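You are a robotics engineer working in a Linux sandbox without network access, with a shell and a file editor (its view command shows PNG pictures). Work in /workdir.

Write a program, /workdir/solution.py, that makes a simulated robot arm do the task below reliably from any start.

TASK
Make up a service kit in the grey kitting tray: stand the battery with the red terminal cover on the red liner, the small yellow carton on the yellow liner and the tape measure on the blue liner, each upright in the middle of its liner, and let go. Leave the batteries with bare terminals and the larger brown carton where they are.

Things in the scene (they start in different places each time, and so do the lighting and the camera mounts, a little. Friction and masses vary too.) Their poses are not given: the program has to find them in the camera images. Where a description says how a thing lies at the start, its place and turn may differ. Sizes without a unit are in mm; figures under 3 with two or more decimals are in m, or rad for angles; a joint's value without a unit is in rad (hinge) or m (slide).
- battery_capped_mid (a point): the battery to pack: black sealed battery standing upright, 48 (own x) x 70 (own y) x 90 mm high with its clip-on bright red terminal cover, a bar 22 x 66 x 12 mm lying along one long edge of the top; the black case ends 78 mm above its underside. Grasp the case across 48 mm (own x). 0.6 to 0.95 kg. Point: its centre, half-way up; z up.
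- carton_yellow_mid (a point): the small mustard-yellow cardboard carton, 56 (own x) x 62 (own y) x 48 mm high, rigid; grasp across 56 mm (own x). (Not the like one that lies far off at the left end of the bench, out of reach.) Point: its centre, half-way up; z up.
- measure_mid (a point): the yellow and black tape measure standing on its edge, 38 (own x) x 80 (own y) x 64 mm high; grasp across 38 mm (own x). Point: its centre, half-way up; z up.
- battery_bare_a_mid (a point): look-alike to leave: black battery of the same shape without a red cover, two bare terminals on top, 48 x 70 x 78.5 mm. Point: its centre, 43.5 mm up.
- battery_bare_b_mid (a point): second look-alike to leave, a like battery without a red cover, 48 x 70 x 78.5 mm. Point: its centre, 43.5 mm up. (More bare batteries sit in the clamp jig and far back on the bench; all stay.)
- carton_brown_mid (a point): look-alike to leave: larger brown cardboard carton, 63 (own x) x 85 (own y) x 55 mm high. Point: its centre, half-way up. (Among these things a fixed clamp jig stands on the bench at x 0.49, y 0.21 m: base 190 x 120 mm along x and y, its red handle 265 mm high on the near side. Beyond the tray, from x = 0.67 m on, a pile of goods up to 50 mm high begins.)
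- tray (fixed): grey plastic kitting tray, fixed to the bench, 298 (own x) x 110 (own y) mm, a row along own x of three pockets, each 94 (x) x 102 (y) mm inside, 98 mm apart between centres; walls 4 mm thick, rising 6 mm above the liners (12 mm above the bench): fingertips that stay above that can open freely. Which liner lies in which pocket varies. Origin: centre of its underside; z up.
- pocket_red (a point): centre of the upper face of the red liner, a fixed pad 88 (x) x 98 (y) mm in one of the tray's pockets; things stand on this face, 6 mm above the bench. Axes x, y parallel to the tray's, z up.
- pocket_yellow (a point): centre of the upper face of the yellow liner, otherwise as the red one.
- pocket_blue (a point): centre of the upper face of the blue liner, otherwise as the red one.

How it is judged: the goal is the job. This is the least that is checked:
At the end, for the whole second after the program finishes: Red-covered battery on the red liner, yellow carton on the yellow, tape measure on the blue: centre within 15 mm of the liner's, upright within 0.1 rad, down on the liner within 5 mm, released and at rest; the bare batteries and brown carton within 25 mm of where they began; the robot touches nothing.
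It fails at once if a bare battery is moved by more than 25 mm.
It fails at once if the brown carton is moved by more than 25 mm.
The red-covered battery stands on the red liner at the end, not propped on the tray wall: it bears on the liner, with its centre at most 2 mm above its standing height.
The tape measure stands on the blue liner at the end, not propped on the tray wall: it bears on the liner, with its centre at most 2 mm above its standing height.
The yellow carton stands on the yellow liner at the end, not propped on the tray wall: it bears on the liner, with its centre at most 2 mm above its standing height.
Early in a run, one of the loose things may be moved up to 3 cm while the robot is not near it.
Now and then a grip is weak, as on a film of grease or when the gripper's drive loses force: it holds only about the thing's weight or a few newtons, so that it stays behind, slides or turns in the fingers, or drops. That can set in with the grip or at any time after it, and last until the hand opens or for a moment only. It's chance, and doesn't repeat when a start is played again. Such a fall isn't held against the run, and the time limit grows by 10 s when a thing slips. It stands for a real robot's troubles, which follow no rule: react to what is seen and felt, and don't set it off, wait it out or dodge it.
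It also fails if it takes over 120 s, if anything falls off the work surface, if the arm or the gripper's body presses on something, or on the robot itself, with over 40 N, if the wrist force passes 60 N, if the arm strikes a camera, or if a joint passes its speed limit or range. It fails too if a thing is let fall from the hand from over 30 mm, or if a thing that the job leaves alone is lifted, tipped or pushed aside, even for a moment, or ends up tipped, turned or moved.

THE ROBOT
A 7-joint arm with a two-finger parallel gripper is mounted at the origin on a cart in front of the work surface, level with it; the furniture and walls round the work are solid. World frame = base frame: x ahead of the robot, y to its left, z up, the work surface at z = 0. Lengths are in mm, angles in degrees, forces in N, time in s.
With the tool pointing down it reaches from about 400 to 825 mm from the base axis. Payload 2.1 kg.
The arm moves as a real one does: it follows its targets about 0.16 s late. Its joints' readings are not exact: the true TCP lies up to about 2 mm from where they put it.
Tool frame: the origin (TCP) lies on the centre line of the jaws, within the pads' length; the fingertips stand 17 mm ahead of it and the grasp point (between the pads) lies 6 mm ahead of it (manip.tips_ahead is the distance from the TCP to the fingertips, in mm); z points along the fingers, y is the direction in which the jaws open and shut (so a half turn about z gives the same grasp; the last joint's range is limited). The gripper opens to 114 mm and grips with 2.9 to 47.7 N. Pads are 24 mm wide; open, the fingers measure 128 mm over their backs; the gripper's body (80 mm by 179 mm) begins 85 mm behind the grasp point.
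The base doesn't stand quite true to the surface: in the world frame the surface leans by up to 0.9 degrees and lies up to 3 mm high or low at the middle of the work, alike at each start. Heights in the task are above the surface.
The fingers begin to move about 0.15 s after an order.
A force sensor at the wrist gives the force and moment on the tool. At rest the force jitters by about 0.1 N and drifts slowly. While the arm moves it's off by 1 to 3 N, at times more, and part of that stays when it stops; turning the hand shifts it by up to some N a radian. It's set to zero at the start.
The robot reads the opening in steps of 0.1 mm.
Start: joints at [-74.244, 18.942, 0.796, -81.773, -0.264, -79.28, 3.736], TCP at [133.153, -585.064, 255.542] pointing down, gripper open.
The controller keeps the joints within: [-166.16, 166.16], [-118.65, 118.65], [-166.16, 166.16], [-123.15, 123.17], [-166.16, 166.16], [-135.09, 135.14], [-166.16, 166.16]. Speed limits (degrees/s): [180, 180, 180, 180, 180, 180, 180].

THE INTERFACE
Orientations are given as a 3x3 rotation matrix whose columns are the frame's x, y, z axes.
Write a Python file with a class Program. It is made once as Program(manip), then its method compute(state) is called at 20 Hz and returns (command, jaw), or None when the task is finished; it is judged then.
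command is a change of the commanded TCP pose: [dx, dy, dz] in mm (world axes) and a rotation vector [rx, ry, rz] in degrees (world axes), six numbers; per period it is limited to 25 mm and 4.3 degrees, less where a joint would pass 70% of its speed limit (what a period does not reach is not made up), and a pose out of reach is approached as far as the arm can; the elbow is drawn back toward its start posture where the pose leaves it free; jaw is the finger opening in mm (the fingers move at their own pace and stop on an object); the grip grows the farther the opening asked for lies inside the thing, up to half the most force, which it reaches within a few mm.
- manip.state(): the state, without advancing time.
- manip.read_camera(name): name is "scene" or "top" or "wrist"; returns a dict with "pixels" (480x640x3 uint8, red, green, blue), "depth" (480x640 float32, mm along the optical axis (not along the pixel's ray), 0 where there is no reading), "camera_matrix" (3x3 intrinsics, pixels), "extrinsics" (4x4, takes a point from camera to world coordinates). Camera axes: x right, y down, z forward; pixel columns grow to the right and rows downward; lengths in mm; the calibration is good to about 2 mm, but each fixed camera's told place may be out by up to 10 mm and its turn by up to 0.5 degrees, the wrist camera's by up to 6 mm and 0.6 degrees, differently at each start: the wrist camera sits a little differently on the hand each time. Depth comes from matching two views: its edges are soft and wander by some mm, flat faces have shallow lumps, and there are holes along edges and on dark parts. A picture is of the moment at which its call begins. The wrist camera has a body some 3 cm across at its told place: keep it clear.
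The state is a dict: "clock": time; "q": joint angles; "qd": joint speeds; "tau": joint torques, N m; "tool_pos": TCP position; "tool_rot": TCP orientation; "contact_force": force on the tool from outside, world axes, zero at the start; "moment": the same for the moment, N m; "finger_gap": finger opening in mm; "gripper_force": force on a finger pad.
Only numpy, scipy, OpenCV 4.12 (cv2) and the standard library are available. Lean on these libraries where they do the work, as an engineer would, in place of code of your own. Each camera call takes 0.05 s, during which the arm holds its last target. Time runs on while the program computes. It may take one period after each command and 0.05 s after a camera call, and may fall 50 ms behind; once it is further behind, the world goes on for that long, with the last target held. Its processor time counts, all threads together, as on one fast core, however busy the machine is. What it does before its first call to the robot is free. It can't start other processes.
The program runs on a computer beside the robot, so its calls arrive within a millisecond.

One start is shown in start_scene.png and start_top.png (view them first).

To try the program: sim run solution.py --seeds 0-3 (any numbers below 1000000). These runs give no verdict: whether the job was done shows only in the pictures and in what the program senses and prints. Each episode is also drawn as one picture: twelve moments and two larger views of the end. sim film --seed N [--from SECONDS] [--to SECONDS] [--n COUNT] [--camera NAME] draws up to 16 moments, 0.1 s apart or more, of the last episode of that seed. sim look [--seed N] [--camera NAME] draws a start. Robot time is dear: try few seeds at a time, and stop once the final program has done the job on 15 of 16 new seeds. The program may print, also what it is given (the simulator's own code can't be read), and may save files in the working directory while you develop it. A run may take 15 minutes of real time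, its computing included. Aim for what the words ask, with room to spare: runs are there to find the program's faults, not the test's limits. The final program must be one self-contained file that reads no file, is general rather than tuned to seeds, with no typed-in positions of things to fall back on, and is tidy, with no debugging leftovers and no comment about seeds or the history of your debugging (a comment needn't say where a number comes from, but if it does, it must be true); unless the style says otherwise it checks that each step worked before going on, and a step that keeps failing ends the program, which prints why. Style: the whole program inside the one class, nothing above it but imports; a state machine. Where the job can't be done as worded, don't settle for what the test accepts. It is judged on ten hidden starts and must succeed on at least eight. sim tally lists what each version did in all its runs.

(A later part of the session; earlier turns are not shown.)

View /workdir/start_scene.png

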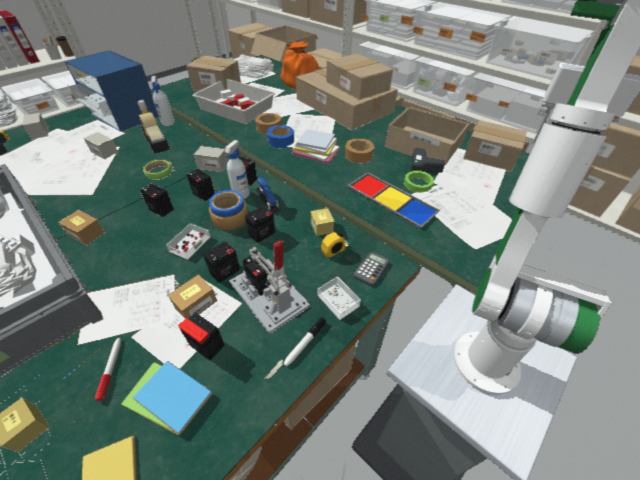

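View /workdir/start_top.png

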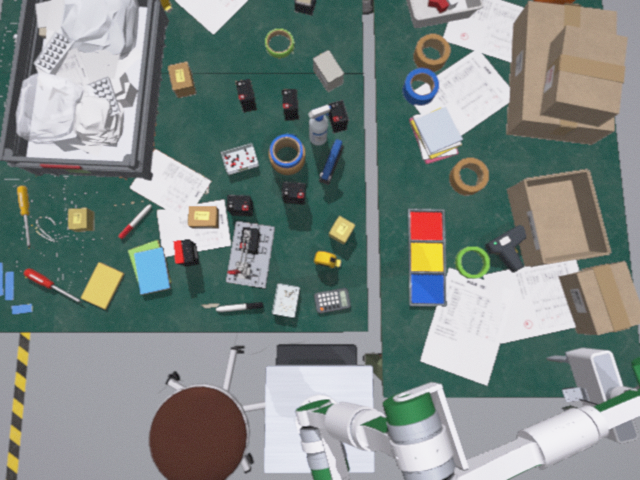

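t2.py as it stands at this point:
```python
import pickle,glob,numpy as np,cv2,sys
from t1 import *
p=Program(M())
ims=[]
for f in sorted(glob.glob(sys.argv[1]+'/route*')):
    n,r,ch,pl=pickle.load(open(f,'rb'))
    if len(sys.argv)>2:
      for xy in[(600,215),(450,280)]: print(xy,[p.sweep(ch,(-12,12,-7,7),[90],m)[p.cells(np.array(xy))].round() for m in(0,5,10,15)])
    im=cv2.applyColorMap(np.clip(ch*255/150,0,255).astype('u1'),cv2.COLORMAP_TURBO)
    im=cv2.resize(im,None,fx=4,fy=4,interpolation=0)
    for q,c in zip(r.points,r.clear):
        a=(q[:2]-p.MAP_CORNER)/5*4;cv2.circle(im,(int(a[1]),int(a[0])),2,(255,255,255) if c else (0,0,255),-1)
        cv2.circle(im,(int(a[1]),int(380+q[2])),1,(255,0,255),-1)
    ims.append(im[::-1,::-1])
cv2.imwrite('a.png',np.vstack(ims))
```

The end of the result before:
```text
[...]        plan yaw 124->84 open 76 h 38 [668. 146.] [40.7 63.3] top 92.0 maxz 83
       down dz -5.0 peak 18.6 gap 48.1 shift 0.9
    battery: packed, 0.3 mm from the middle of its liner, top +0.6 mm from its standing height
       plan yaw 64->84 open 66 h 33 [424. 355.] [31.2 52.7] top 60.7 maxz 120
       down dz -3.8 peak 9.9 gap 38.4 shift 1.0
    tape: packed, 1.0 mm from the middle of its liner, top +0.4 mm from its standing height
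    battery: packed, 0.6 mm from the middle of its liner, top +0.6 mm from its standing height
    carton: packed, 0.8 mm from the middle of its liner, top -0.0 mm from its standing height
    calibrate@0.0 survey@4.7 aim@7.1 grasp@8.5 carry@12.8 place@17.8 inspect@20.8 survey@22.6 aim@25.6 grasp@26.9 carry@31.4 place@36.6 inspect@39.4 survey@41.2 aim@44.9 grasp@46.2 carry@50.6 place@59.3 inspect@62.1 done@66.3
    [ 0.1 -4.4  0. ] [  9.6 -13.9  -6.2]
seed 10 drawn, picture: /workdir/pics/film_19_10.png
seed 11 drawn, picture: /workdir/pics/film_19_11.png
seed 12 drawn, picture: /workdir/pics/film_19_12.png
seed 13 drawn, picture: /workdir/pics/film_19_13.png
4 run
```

View /workdir/pics/film_19_13.png

```bash
cd /workdir; awk '$1>11.8 && $1<14.8' d/r143413367/log.txt; awk '$1>36.5 && $1<39.5' d/r143413184/log.txt; python3 t2.py d/r143413184
```

View /workdir/a.png

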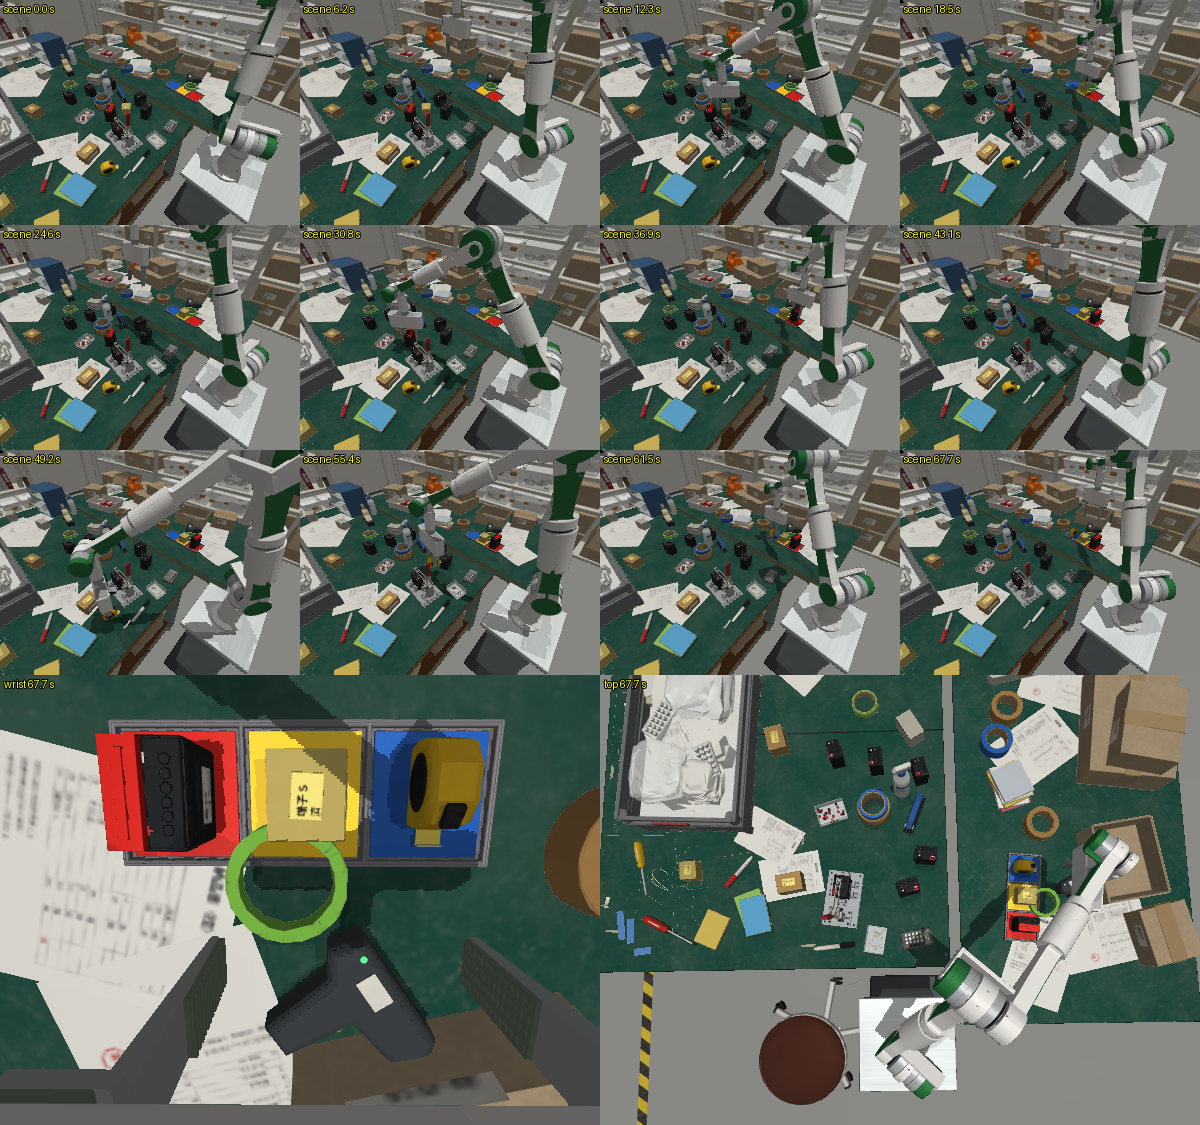

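```text
11.81 grasp [469.4 -17.3  27.3] 87 [468.8 -17.3  27.1] F [ 2.4 -1.  -0. ] M [0.04 0.05 0.04] g 44.8 0.0 sh 0.0 0.0 q7 -84.8 -1
11.86 grasp [469.4 -17.3  27.3] 87 [468.7 -17.4  26.9] F [ 3.8 -0.7  0.6] M [0.07 0.07 0.04] g 38.2 14.2 sh 0.0 0.0 q7 -84.8 -3
11.91 grasp [469.4 -17.3  27.3] 87 [468.7 -17.3  27. ] F [ 2.7 -1.  -0.2] M [ 0.05 -0.04  0.04] g 38.2 23.8 sh 0.0 0.0 q7 -84.9 -1
11.96 carry [469.4 -17.3  28.5] 87 [468.7 -17.4  27. ] F [ 2.6 -1.  -0.3] M [0.05 0.01 0.05] g 38.2 23.8 sh 0.0 0.0 q7 -84.9 -1
12.06 carry [469.4 -17.3  31. ] 87 [468.8 -17.4  27. ] F [ 2.6 -1.  -0.7] M [0.05 0.06 0.04] g 38.1 24.0 sh 0.0 0.0 q7 -85.0 -3
12.11 carry [469.4 -17.3  34.8] 87 [468.9 -17.3  27.1] F [ 2.5 -1.  -1.8] M [0.02 0.03 0.03] g 38.1 16.1 sh 0.0 0.0 q7 -85.0 0
12.16 carry [469.4 -17.3  39.8] 87 [468.8 -17.3  27.4] F [ 3.  -1.1 -1.6] M [0.04 0.02 0.04] g 38.1 15.4 sh 1.0 0.0 q7 -85.1 0
12.26 carry [469.4 -17.3  43.5] 87 [468.6 -17.3  30. ] F [ 2.8 -1.2 -1.4] M [0.05 0.07 0.04] g 38.2 15.3 sh 1.0 0.0 q7 -85.1 0
12.31 carry [469.4 -17.3  45.4] 87 [468.7 -17.3  32.2] F [ 2.1 -1.7 -2.1] M [0.04 0.06 0.03] g 38.2 15.3 sh 1.0 0.0 q7 -85.1 2
12.36 rescue [469.4 -17.3  45.4] 87 [468.6 -17.3  35.3] F [ 3.2 -1.1 -2. ] M [0.05 0.08 0.03] g 38.4 15.3 sh 9.6 6.5 q7 -85.0 3
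12.46 rescue [469.4 -17.3  45.4] 87 [468.9 -17.3  41.5] F [ 1.7 -1.1 -1.6] M [0.05 0.05 0.03] g 38.4 23.9 sh 9.6 6.5 q7 -84.9 -1
12.51 rescue [469.4 -17.3  45.2] 87 [469.7 -17.3  43.3] F [ 1.8 -1.7 -1.6] M [0.05 0.05 0.03] g 38.4 23.9 sh 9.6 6.5 q7 -85.0 -1
12.56 rescue [469.4 -17.3  45. ] 87 [470.4 -17.3  44.4] F [ 2.3 -1.2 -1.9] M [ 0.05 -0.01  0.04] g 38.4 23.9 sh 9.6 6.5 q7 -85.0 -1
12.61 rescue [469.4 -17.3  44.7] 87 [470.2 -17.2  44.9] F [ 2.4 -0.7 -2.1] M [0.05 0.06 0.04] g 38.4 23.9 sh 9.6 6.5 q7 -85.0 -1
12.66 rescue [469.4 -17.3  44.2] 87 [470.  -17.2  45.1] F [ 2.4 -1.1 -2.2] M [0.05 0.06 0.04] g 38.4 23.9 sh 9.6 6.5 q7 -85.1 -1
12.71 rescue [469.4 -17.3  43.6] 87 [470.  -17.3  45.1] F [ 2.7 -1.1 -2. ] M [0.05 0.05 0.04] g 38.4 23.9 sh 9.6 6.5 q7 -85.1 -1
12.76 rescue [469.4 -17.3  42.9] 87 [469.9 -17.3  45.1] F [ 2.5 -0.9 -1.9] M [0.06 0.04 0.04] g 38.4 23.9 sh 9.6 6.5 q7 -85.1 -1
12.81 rescue [469.4 -17.3  42.2] 87 [469.8 -17.3  45.1] F [ 2.6 -0.9 -2. ] M [0.05 0.06 0.03] g 38.4 23.9 sh 9.6 6.5 q7 -85.2 -1
12.86 rescue [469.4 -17.3  41.5] 87 [470.  -17.3  45.2] F [ 2.5 -1.1 -2. ] M [0.06 0.07 0.04] g 38.4 23.9 sh 9.6 6.5 q7 -85.2 -1
12.91 rescue [469.4 -17.3  40.8] 87 [470.5 -17.3  45.2] F [ 3.1 -1.1 -1.6] M [0.05 0.06 0.04] g 38.4 23.9 sh 9.6 6.5 q7 -85.2 -0
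12.96 rescue [469.4 -17.3  40.1] 87 [470.9 -17.3  44.9] F [ 3.  -0.9 -1.6] M [0.05 0.03 0.04] g 38.4 23.9 sh 9.6 6.5 q7 -85.2 -0
13.01 rescue [469.4 -17.3  39.4] 87 [471.  -17.2  44.3] F [ 2.7 -0.7 -2.2] M [0.05 0.05 0.04] g 38.4 23.9 sh 9.6 6.5 q7 -85.3 -0
13.06 rescue [469.4 -17.3  38.7] 87 [471.3 -17.2  43.6] F [ 2.7 -0.7 -2. ] M [0.06 0.04 0.04] g 38.4 23.9 sh 9.6 6.5 q7 -85.3 -0
13.11 rescue [469.4 -17.3  38. ] 87 [471.4 -17.2  42.8] F [ 2.4 -1.  -2. ] M [0.06 0.06 0.03] g 38.4 23.9 sh 9.6 6.5 q7 -85.3 -0
13.16 rescue [469.4 -17.3  37.3] 87 [471.6 -17.2  42.1] F [ 2.3 -0.7 -2. ] M [0.05 0.05 0.05] g 38.4 23.9 sh 9.6 6.5 q7 -85.3 -0
13.21 rescue [469.4 -17.3  36.6] 87 [471.8 -17.2  41.3] F [ 2.2 -0.8 -1.9] M [0.05 0.05 0.03] g 38.4 23.9 sh 9.6 6.5 q7 -85.3 -0
13.26 rescue [469.4 -17.3  35.9] 87 [472.  -17.2  40.6] F [ 2.9 -0.7 -2.1] M [0.06 0.05 0.03] g 38.4 23.9 sh 9.6 6.5 q7 -85.4 -0
13.31 rescue [469.4 -17.3  35.2] 87 [472.  -17.2  39.7] F [ 2.8 -0.9 -1.7] M [0.06 0.03 0.04] g 38.4 23.9 sh 9.6 6.5 q7 -85.4 -0
13.36 rescue [469.4 -17.3  34.5] 87 [471.6 -17.2  38.7] F [ 2.4 -0.9 -2. ] M [0.06 0.06 0.05] g 38.4 23.9 sh 9.6 6.5 q7 -85.4 -0
13.41 rescue [469.4 -17.3  36. ] 87 [471.5 -17.3  38.2] F [ 2.7 -0.5  6.1] M [0.13 0.08 0.03] g 38.4 23.9 sh 9.6 6.5 q7 -85.4 0
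13.46 rescue [469.4 -17.3  36. ] 87 [471.4 -17.3  38.2] F [ 2.3 -0.3  8.3] M [0.16 0.03 0.04] g 38.4 23.8 sh 9.6 6.5 q7 -85.4 -0
13.51 rescue [469.4 -17.3  36. ] 87 [471.4 -17.2  38.2] F [ 2.2 -0.5  8.6] M [0.1  0.04 0.04] g 38.4 23.8 sh 9.6 6.5 q7 -85.4 -0
13.56 rescue [469.4 -17.3  36. ] 87 [471.4 -17.2  38.2] F [ 2.3 -0.3  8.1] M [0.11 0.02 0.04] g 38.4 23.8 sh 9.6 6.5 q7 -85.4 -0
13.61 rescue [469.4 -17.3  36. ] 87 [471.4 -17.2  38.2] F [ 2.3 -0.4  7.8] M [0.11 0.03 0.04] g 38.4 23.8 sh 9.6 6.5 q7 -85.4 -0
13.66 rescue [469.4 -17.3  36. ] 87 [470.9 -17.1  37.4] F [ 2.6 -0.8 -0.6] M [0.07 0.06 0.03] g 41.3 0.0 sh 9.6 6.5 q7 -85.4 -1
13.71 rescue [469.4 -17.3  36. ] 87 [470.5 -17.4  37.1] F [ 2.4 -1.1  0.1] M [0.05 0.06 0.04] g 46.7 0.0 sh 9.6 6.5 q7 -85.5 -1
13.76 rescue [469.4 -17.3  36. ] 87 [470.5 -17.3  36.9] F [ 2.3 -1.   0. ] M [0.05 0.05 0.03] g 53.0 0.0 sh 9.6 6.5 q7 -85.5 -1
13.81 rescue [469.4 -17.3  36. ] 87 [470.6 -17.3  36.8] F [ 2.4 -1.1 -0.1] M [0.05 0.05 0.04] g 59.5 0.0 sh 9.6 6.5 q7 -85.5 -1
13.86 rescue [469.4 -17.3  36. ] 87 [470.8 -17.3  36.6] F [ 2.4 -1.1 -0.3] M [0.05 0.06 0.04] g 63.7 0.0 sh 9.6 6.5 q7 -85.5 -0
13.91 rescue [469.4 -17.3  36. ] 87 [470.8 -17.3  36.6] F [ 2.9 -0.9  0.2] M [0.05 0.05 0.04] g 65.3 0.0 sh 9.6 6.5 q7 -85.6 -0
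13.96 rescue [469.4 -17.3  36. ] 87 [470.7 -17.3  36.5] F [ 2.5 -0.9 -0.1] M [0.05 0.04 0.04] g 65.7 0.0 sh 9.6 6.5 q7 -85.6 -0
14.01 rescue [469.4 -17.3  36. ] 87 [470.6 -17.3  36.5] F [ 2.2 -1.  -0. ] M [0.05 0.06 0.03] g 65.8 0.0 sh 9.6 6.5 q7 -85.6 -0
14.06 rescue [469.4 -17.3  36. ] 87 [470.6 -17.3  36.4] F [ 2.5 -1.1  0. ] M [0.04 0.05 0.04] g 66.0 0.0 sh 9.6 6.5 q7 -85.6 -0
14.11 rescue [469.4 -17.3  36. ] 87 [470.4 -17.3  36.4] F [ 2.5 -1.   0.2] M [0.05 0.06 0.04] g 66.0 0.0 sh 9.6 6.5 q7 -85.6 -0
14.16 rescue [469.4 -17.3  36. ] 87 [470.3 -17.3  36.4] F [ 2.5 -1.2  0. ] M [0.05 0.05 0.04] g 66.0 0.0 sh 9.6 6.5 q7 -85.6 -0
14.21 rescue [469.4 -17.3  36. ] 87 [470.2 -17.3  36.4] F [ 2.6 -1.  -0.1] M [0.05 0.06 0.04] g 66.0 0.0 sh 9.6 6.5 q7 -85.7 -0
14.26 rescue [469.4 -17.3  36. ] 87 [470.1 -17.3  36.3] F [ 2.5 -0.9  0. ] M [0.04 0.05 0.05] g 66.0 0.0 sh 9.6 6.5 q7 -85.7 -0
14.31 rescue [469.4 -17.3  36. ] 87 [470.  -17.3  36.3] F [ 2.5 -0.7  0.3] M [0.04 0.05 0.04] g 66.0 0.0 sh 9.6 6.5 q7 -85.7 -0
14.36 rescue [469.4 -17.3  36. ] 87 [469.9 -17.3  36.3] F [ 2.4 -0.9  0.1] M [0.05 0.05 0.05] g 66.0 0.0 sh 9.6 6.5 q7 -85.7 -0
14.41 rescue [469.4 -17.3  36. ] 87 [469.8 -17.3  36.2] F [ 2.1 -0.7 -0. ] M [0.05 0.06 0.04] g 66.0 0.0 sh 9.6 6.5 q7 -85.7 -0
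14.46 survey [469.4 -17.3  39.3] 87 [469.7 -17.3  36.2] F [ 2.6 -1.  -0.2] M [0.05 0.05 0.03] g 66.0 0.0 sh 9.6 6.5 q7 -85.7 -0
14.51 survey [469.4 -17.3  46. ] 87 [469.6 -17.3  36.2] F [ 2.4 -0.7 -0.2] M [0.05 0.05 0.04] g 66.0 0.0 sh 9.6 6.5 q7 -85.7 -0
14.56 survey [469.4 -17.3  56. ] 87 [469.2 -17.3  36.2] F [ 2.5 -0.5 -0.1] M [0.05 0.03 0.04] g 66.0 0.0 sh 9.6 6.5 q7 -85.7 -0
14.61 survey [469.4 -17.3  69.3] 87 [467.5 -17.4  36.7] F [ 2.7 -0.8 -1.7] M [0.06 0.04 0.04] g 66.0 0.0 sh 9.6 6.5 q7 -85.8 0
14.66 survey [469.4 -17.3  86. ] 87 [465.4 -17.4  40.1] F [ 2.1 -0.8 -1.6] M [0.05 0.07 0.04] g 66.0 0.0 sh 9.6 6.5 q7 -85.8 0
14.71 survey [469.4 -17.3 106. ] 87 [464.4 -17.3  47.1] F [ 2.  -0.4 -1.6] M [0.05 0.07 0.04] g 66.0 0.0 sh 9.6 6.5 q7 -85.8 0
14.76 survey [469.4 -17.3 126. ] 87 [464.6 -17.2  57.2] F [ 2.8 -1.  -1.7] M [0.04 0.05 0.04] g 66.0 0.0 sh 9.6 6.5 q7 -85.7 1
36.52 carry [ 384.4 -392.4   69.2] 84 [ 376.4 -372.9   68.9] F [  3.4  -1.9 -10.1] M [-0.07  0.12  0.12] g 48.1 23.7 sh 0.9 0.0 q7 -133.8 -2
36.58 carry [ 384.5 -392.5   69.2] 84 [ 377.9 -380.8   69. ] F [ 3.7 -2.5 -9.4] M [-0.29 -0.03  0.11] g 48.1 23.7 sh 0.9 0.0 q7 -133.8 0
36.62 place [ 384.5 -392.5   68.2] 84 [ 379.9 -385.9   69.4] F [ 3.5 -1.9 -7.9] M [-0.15 -0.01  0.12] g 48.1 23.7 sh 1.0 0.0 q7 -133.8 1
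36.73 place [ 384.5 -392.5   66.2] 84 [ 383.3 -390.6   69.1] F [ 3.3 -1.8 -8.9] M [-0.09 -0.1   0.11] g 48.1 23.7 sh 1.0 0.0 q7 -133.6 2
36.77 place [ 384.5 -392.5   63.2] 84 [ 384.2 -391.3   68.9] F [ 4.1 -1.  -8.1] M [-0.02 -0.05  0.11] g 48.1 23.7 sh 1.0 0.0 q7 -133.5 2
36.83 place [ 384.5 -392.5   60.3] 84 [ 384.5 -391.6   68.2] F [ 4.  -1.4 -8.4] M [-0.04 -0.07  0.11] g 48.1 23.7 sh 1.0 0.0 q7 -133.4 2
36.92 place [ 384.5 -392.5   59. ] 84 [ 384.9 -391.8   66. ] F [ 3.7 -0.6 -9.4] M [0.04 0.02 0.11] g 48.1 23.7 sh 1.0 0.0 q7 -133.2 1
36.98 place [ 384.5 -392.5   59. ] 84 [ 385.6 -392.4   65. ] F [ 3.2 -0.2 -8.7] M [0.04 0.   0.12] g 48.1 23.7 sh 1.0 0.0 q7 -133.2 1
37.02 place [ 384.5 -392.5   59. ] 84 [ 386.6 -393.3   63.7] F [ 3.2 -0.5 -8.5] M [ 0.04 -0.01  0.11] g 48.1 23.7 sh 1.0 0.0 q7 -133.1 1
37.08 place [ 384.5 -392.5   59. ] 84 [ 387.3 -394.2   62.2] F [ 4.2 -2.5 -8.6] M [-0.16 -0.17  0.11] g 48.1 23.7 sh 1.0 0.0 q7 -133.0 1
37.12 place [ 384.5 -392.5   59. ] 84 [ 386.6 -393.6   61.1] F [ 4.2 -1.1 -8.5] M [ 0.03 -0.02  0.12] g 48.1 23.7 sh 1.0 0.0 q7 -133.0 2
37.17 place [ 384.5 -392.5   59. ] 84 [ 385.7 -392.9   60. ] F [ 3.5 -1.  -8.7] M [0.04 0.01 0.11] g 48.1 23.7 sh 1.0 0.0 q7 -132.9 2
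37.23 place [ 384.5 -392.5   59. ] 84 [ 385.  -392.5   59.1] F [ 3.4 -0.9 -8.6] M [0.05 0.01 0.11] g 48.1 23.7 sh 1.0 0.0 q7 -132.7 2
37.27 place [ 384.5 -392.5   59. ] 84 [ 384.7 -392.4   58.4] F [ 3.4 -1.2 -8.4] M [0.03 0.   0.12] g 48.1 23.7 sh 0.9 0.0 q7 -132.6 2
37.38 place [ 384.5 -392.5   59. ] 84 [ 384.8 -392.9   57.2] F [ 3.9 -1.7 -8.9] M [-0.05 -0.08  0.12] g 48.1 23.7 sh 0.9 0.0 q7 -132.4 2
37.42 place [ 384.5 -392.5   58.8] 84 [ 384.6 -392.6   57. ] F [ 3.5 -1.3 -9. ] M [ 0.03 -0.01  0.11] g 48.1 23.7 sh 0.9 0.0 q7 -132.4 2
37.48 place [ 384.5 -392.5   58.6] 84 [ 384.4 -392.5   57. ] F [ 3.7 -1.2 -8.8] M [ 0.01 -0.02  0.11] g 48.1 23.7 sh 0.9 0.0 q7 -132.3 2
37.52 place [ 384.5 -392.5   58.3] 84 [ 384.4 -392.5   57.3] F [ 3.8 -0.9 -8.6] M [ 0.01 -0.02  0.12] g 48.1 23.7 sh 0.9 0.0 q7 -132.2 2
37.58 place [ 384.5 -392.5   57.8] 84 [ 384.4 -392.5   57.5] F [ 3.6 -0.7 -8.4] M [ 0.02 -0.03  0.11] g 48.1 23.7 sh 0.9 0.0 q7 -132.1 2
37.62 place [ 384.5 -392.5   57.2] 84 [ 384.4 -392.5   57.7] F [ 3.6 -1.1 -8.4] M [ 0.01 -0.02  0.12] g 48.1 23.7 sh 0.9 0.0 q7 -132.0 2
37.67 place [ 384.5 -392.5   56.5] 84 [ 384.5 -392.6   57.7] F [ 3.8 -1.3 -8.3] M [ 0.   -0.03  0.12] g 48.1 23.7 sh 0.9 0.0 q7 -131.9 2
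37.73 place [ 384.5 -392.5   55.8] 84 [ 384.5 -392.6   57.5] F [ 3.8 -1.  -8.7] M [ 0.02 -0.03  0.11] g 48.1 23.7 sh 0.9 0.0 q7 -131.8 2
37.77 place [ 384.5 -392.5   55.1] 84 [ 384.5 -392.6   57.2] F [ 3.8 -1.  -8.7] M [ 0.01 -0.02  0.11] g 48.1 23.7 sh 0.9 0.0 q7 -131.8 2
37.83 place [ 384.5 -392.5   54.4] 84 [ 384.5 -392.6   56.7] F [ 3.2 -1.3 -8.6] M [ 0.01 -0.03  0.1 ] g 48.1 23.7 sh 0.9 0.0 q7 -131.7 2
37.88 place [ 384.5 -392.5   53.7] 84 [ 384.5 -392.5   56.1] F [ 3.4 -1.1 -8.4] M [ 0.02 -0.02  0.1 ] g 48.1 23.7 sh 0.9 0.0 q7 -131.6 1
37.92 place [ 384.5 -392.5   53. ] 84 [ 384.5 -392.5   55.5] F [ 3.4 -1.1 -8.7] M [ 0.01 -0.03  0.1 ] g 48.1 23.7 sh 0.9 0.0 q7 -131.5 1
37.98 place [ 384.5 -392.5   52.3] 84 [ 384.5 -392.5   54.9] F [ 3.5 -0.7 -8.8] M [ 0.01 -0.03  0.11] g 48.1 23.7 sh 0.9 0.0 q7 -131.5 1
38.02 place [ 384.5 -392.5   51.6] 84 [ 384.5 -392.5   54.2] F [ 3.6 -1.4 -8.6] M [ 0.01 -0.03  0.11] g 48.1 23.7 sh 0.9 0.0 q7 -131.4 1
38.08 place [ 384.5 -392.5   50.9] 84 [ 384.5 -392.5   53.6] F [ 3.3 -1.5 -8.4] M [ 0.   -0.02  0.11] g 48.1 23.7 sh 0.9 0.0 q7 -131.3 1
38.12 place [ 384.5 -392.5   50.2] 84 [ 384.5 -392.5   53. ] F [ 3.3 -1.3 -8.7] M [ 0.02 -0.02  0.11] g 48.1 23.7 sh 0.9 0.0 q7 -131.2 1
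38.17 place [ 384.5 -392.5   49.5] 84 [ 384.6 -392.6   52.4] F [ 3.9 -1.1 -8.8] M [ 0.02 -0.02  0.12] g 48.1 23.7 sh 0.9 0.0 q7 -131.2 1
38.23 place [ 384.5 -392.5   48.8] 84 [ 384.6 -392.6   51.8] F [ 3.8 -1.3 -8.7] M [ 0.02 -0.02  0.12] g 48.1 23.7 sh 0.9 0.0 q7 -131.1 1
38.27 place [ 384.5 -392.5   48.1] 84 [ 384.6 -392.6   51.3] F [ 3.6 -1.2 -8.6] M [ 0.01 -0.01  0.12] g 48.1 23.7 sh 0.9 0.0 q7 -131.0 1
38.33 place [ 384.5 -392.5   47.4] 84 [ 384.7 -392.6   50.7] F [ 3.7 -1.3 -8.7] M [ 0.02 -0.02  0.12] g 48.1 23.7 sh 0.9 0.0 q7 -131.0 1
38.38 place [ 384.5 -392.5   46.7] 84 [ 384.7 -392.6   50.1] F [ 3.8 -1.3 -9. ] M [ 0.02 -0.02  0.11] g 48.1 23.7 sh 0.9 0.0 q7 -130.9 1
38.42 place [ 384.5 -392.5   46. ] 84 [ 384.7 -392.7   49.6] F [ 3.7 -1.5 -8.6] M [ 0.02 -0.02  0.11] g 48.1 23.7 sh 0.9 0.0 q7 -130.8 1
38.48 place [ 384.5 -392.5   45.3] 84 [ 384.8 -392.7   49. ] F [ 3.8 -1.3 -8.5] M [ 0.02 -0.03  0.11] g 48.1 23.7 sh 0.9 0.0 q7 -130.8 1
38.52 place [ 384.5 -392.5   44.6] 84 [ 384.8 -392.7   48.5] F [ 3.4 -1.2 -8.7] M [ 0.02 -0.02  0.11] g 48.1 23.7 sh 0.9 0.0 q7 -130.7 1
38.58 place [ 384.5 -392.5   43.9] 84 [ 384.9 -392.7   48. ] F [ 3.9 -1.1 -8.6] M [ 0.01 -0.02  0.12] g 48.1 23.7 sh 0.9 0.0 q7 -130.7 1
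38.62 place [ 384.5 -392.5   43.2] 84 [ 384.9 -392.8   47.5] F [ 3.8 -1.  -8.1] M [ 0.02 -0.01  0.11] g 48.1 23.7 sh 0.9 0.0 q7 -130.6 1
38.67 place [ 384.5 -392.5   42.5] 84 [ 384.9 -392.9   46.7] F [ 3.7 -1.3 -8.3] M [ 0.   -0.03  0.11] g 48.1 23.7 sh 0.9 0.0 q7 -130.5 1
38.73 place [ 384.5 -392.5   41.8] 84 [ 384.9 -392.9   46.1] F [ 3.9 -1.1 -5.6] M [ 0.13 -0.06  0.11] g 48.1 23.7 sh 0.9 0.0 q7 -130.5 -3
38.77 place [ 384.5 -392.5   43.3] 84 [ 384.9 -392.9   46.1] F [ 3.8 -0.9 -1. ] M [ 0.17 -0.16  0.12] g 48.1 23.7 sh 0.9 0.0 q7 -130.5 2
38.83 place [ 384.5 -392.5   43.3] 84 [ 385.  -392.9   46. ] F [ 3.7 -0.7  1.5] M [ 0.22 -0.23  0.13] g 48.1 23.7 sh 0.9 0.0 q7 -130.4 1
38.88 place [ 384.5 -392.5   43.3] 84 [ 385.  -392.9   46. ] F [3.  0.2 4.3] M [ 0.39 -0.13  0.13] g 48.1 23.7 sh 0.9 0.0 q7 -130.4 1
38.92 place [ 384.5 -392.5   43.3] 84 [ 385.  -392.9   46. ] F [2.6 0.9 7.5] M [ 0.53 -0.    0.12] g 48.1 23.7 sh 0.9 0.0 q7 -130.3 2
38.98 place [ 384.5 -392.5   43.3] 84 [ 385.  -392.9   45.9] F [ 1.8  1.4 10.2] M [0.62 0.08 0.11] g 48.1 23.7 sh 0.9 0.0 q7 -130.2 1
39.02 place [ 384.5 -392.5   43.3] 84 [ 385.9 -393.8   44.7] F [ 4.8 -0.7 -0.8] M [ 0.05 -0.03  0.11] g 51.0 0.0 sh 0.9 0.0 q7 -129.8 -15
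39.08 place [ 384.5 -392.5   43.3] 84 [ 386.1 -394.7   44.5] F [ 3.6 -1.3  0.6] M [0.02 0.01 0.11] g 56.4 0.0 sh 0.9 0.0 q7 -130.1 4
39.12 place [ 384.5 -392.5   43.3] 84 [ 385.5 -394.4   43.9] F [ 3.7 -1.2 -0.3] M [0.03 0.01 0.1 ] g 62.7 0.0 sh 0.9 0.0 q7 -130.0 1
39.17 place [ 384.5 -392.5   43.3] 84 [ 385.1 -394.    43.5] F [ 3.1 -1.   0.3] M [ 0.03 -0.01  0.11] g 69.4 0.0 sh 0.9 0.0 q7 -129.9 1
39.23 place [ 384.5 -392.5   43.3] 84 [ 385.  -393.7   43.1] F [ 3.8 -1.2  0.3] M [ 0.03 -0.    0.11] g 73.6 0.0 sh 0.9 0.0 q7 -129.9 1
39.27 place [ 384.5 -392.5   43.3] 84 [ 384.9 -393.4   42.8] F [ 3.6 -1.3  0.3] M [ 0.02 -0.01  0.1 ] g 75.2 0.0 sh 0.9 0.0 q7 -129.8 1
39.33 place [ 384.5 -392.5   43.3] 84 [ 384.7 -393.1   42.5] F [ 3.9 -1.3 -0.1] M [0.03 0.   0.12] g 75.7 0.0 sh 0.9 0.0 q7 -129.8 1
39.38 place [ 384.5 -392.5   43.3] 84 [ 384.5 -392.9   42.2] F [ 3.6 -1.  -0.3] M [ 0.02 -0.01  0.11] g 75.9 0.0 sh 0.9 0.0 q7 -129.7 1
39.42 inspect [ 384.5 -392.5   45.4] 84 [ 384.4 -392.7   42. ] F [ 3.5 -1.  -0.2] M [ 0.02 -0.    0.12] g 76.0 0.0 sh 0.9 0.0 q7 -129.7 1
39.48 inspect [ 384.5 -392.5   49.6] 84 [ 384.4 -392.6   41.9] F [ 3.4 -1.1 -0.2] M [ 0.04 -0.    0.12] g 76.0 0.0 sh 0.9 0.0 q7 -129.6 1
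```

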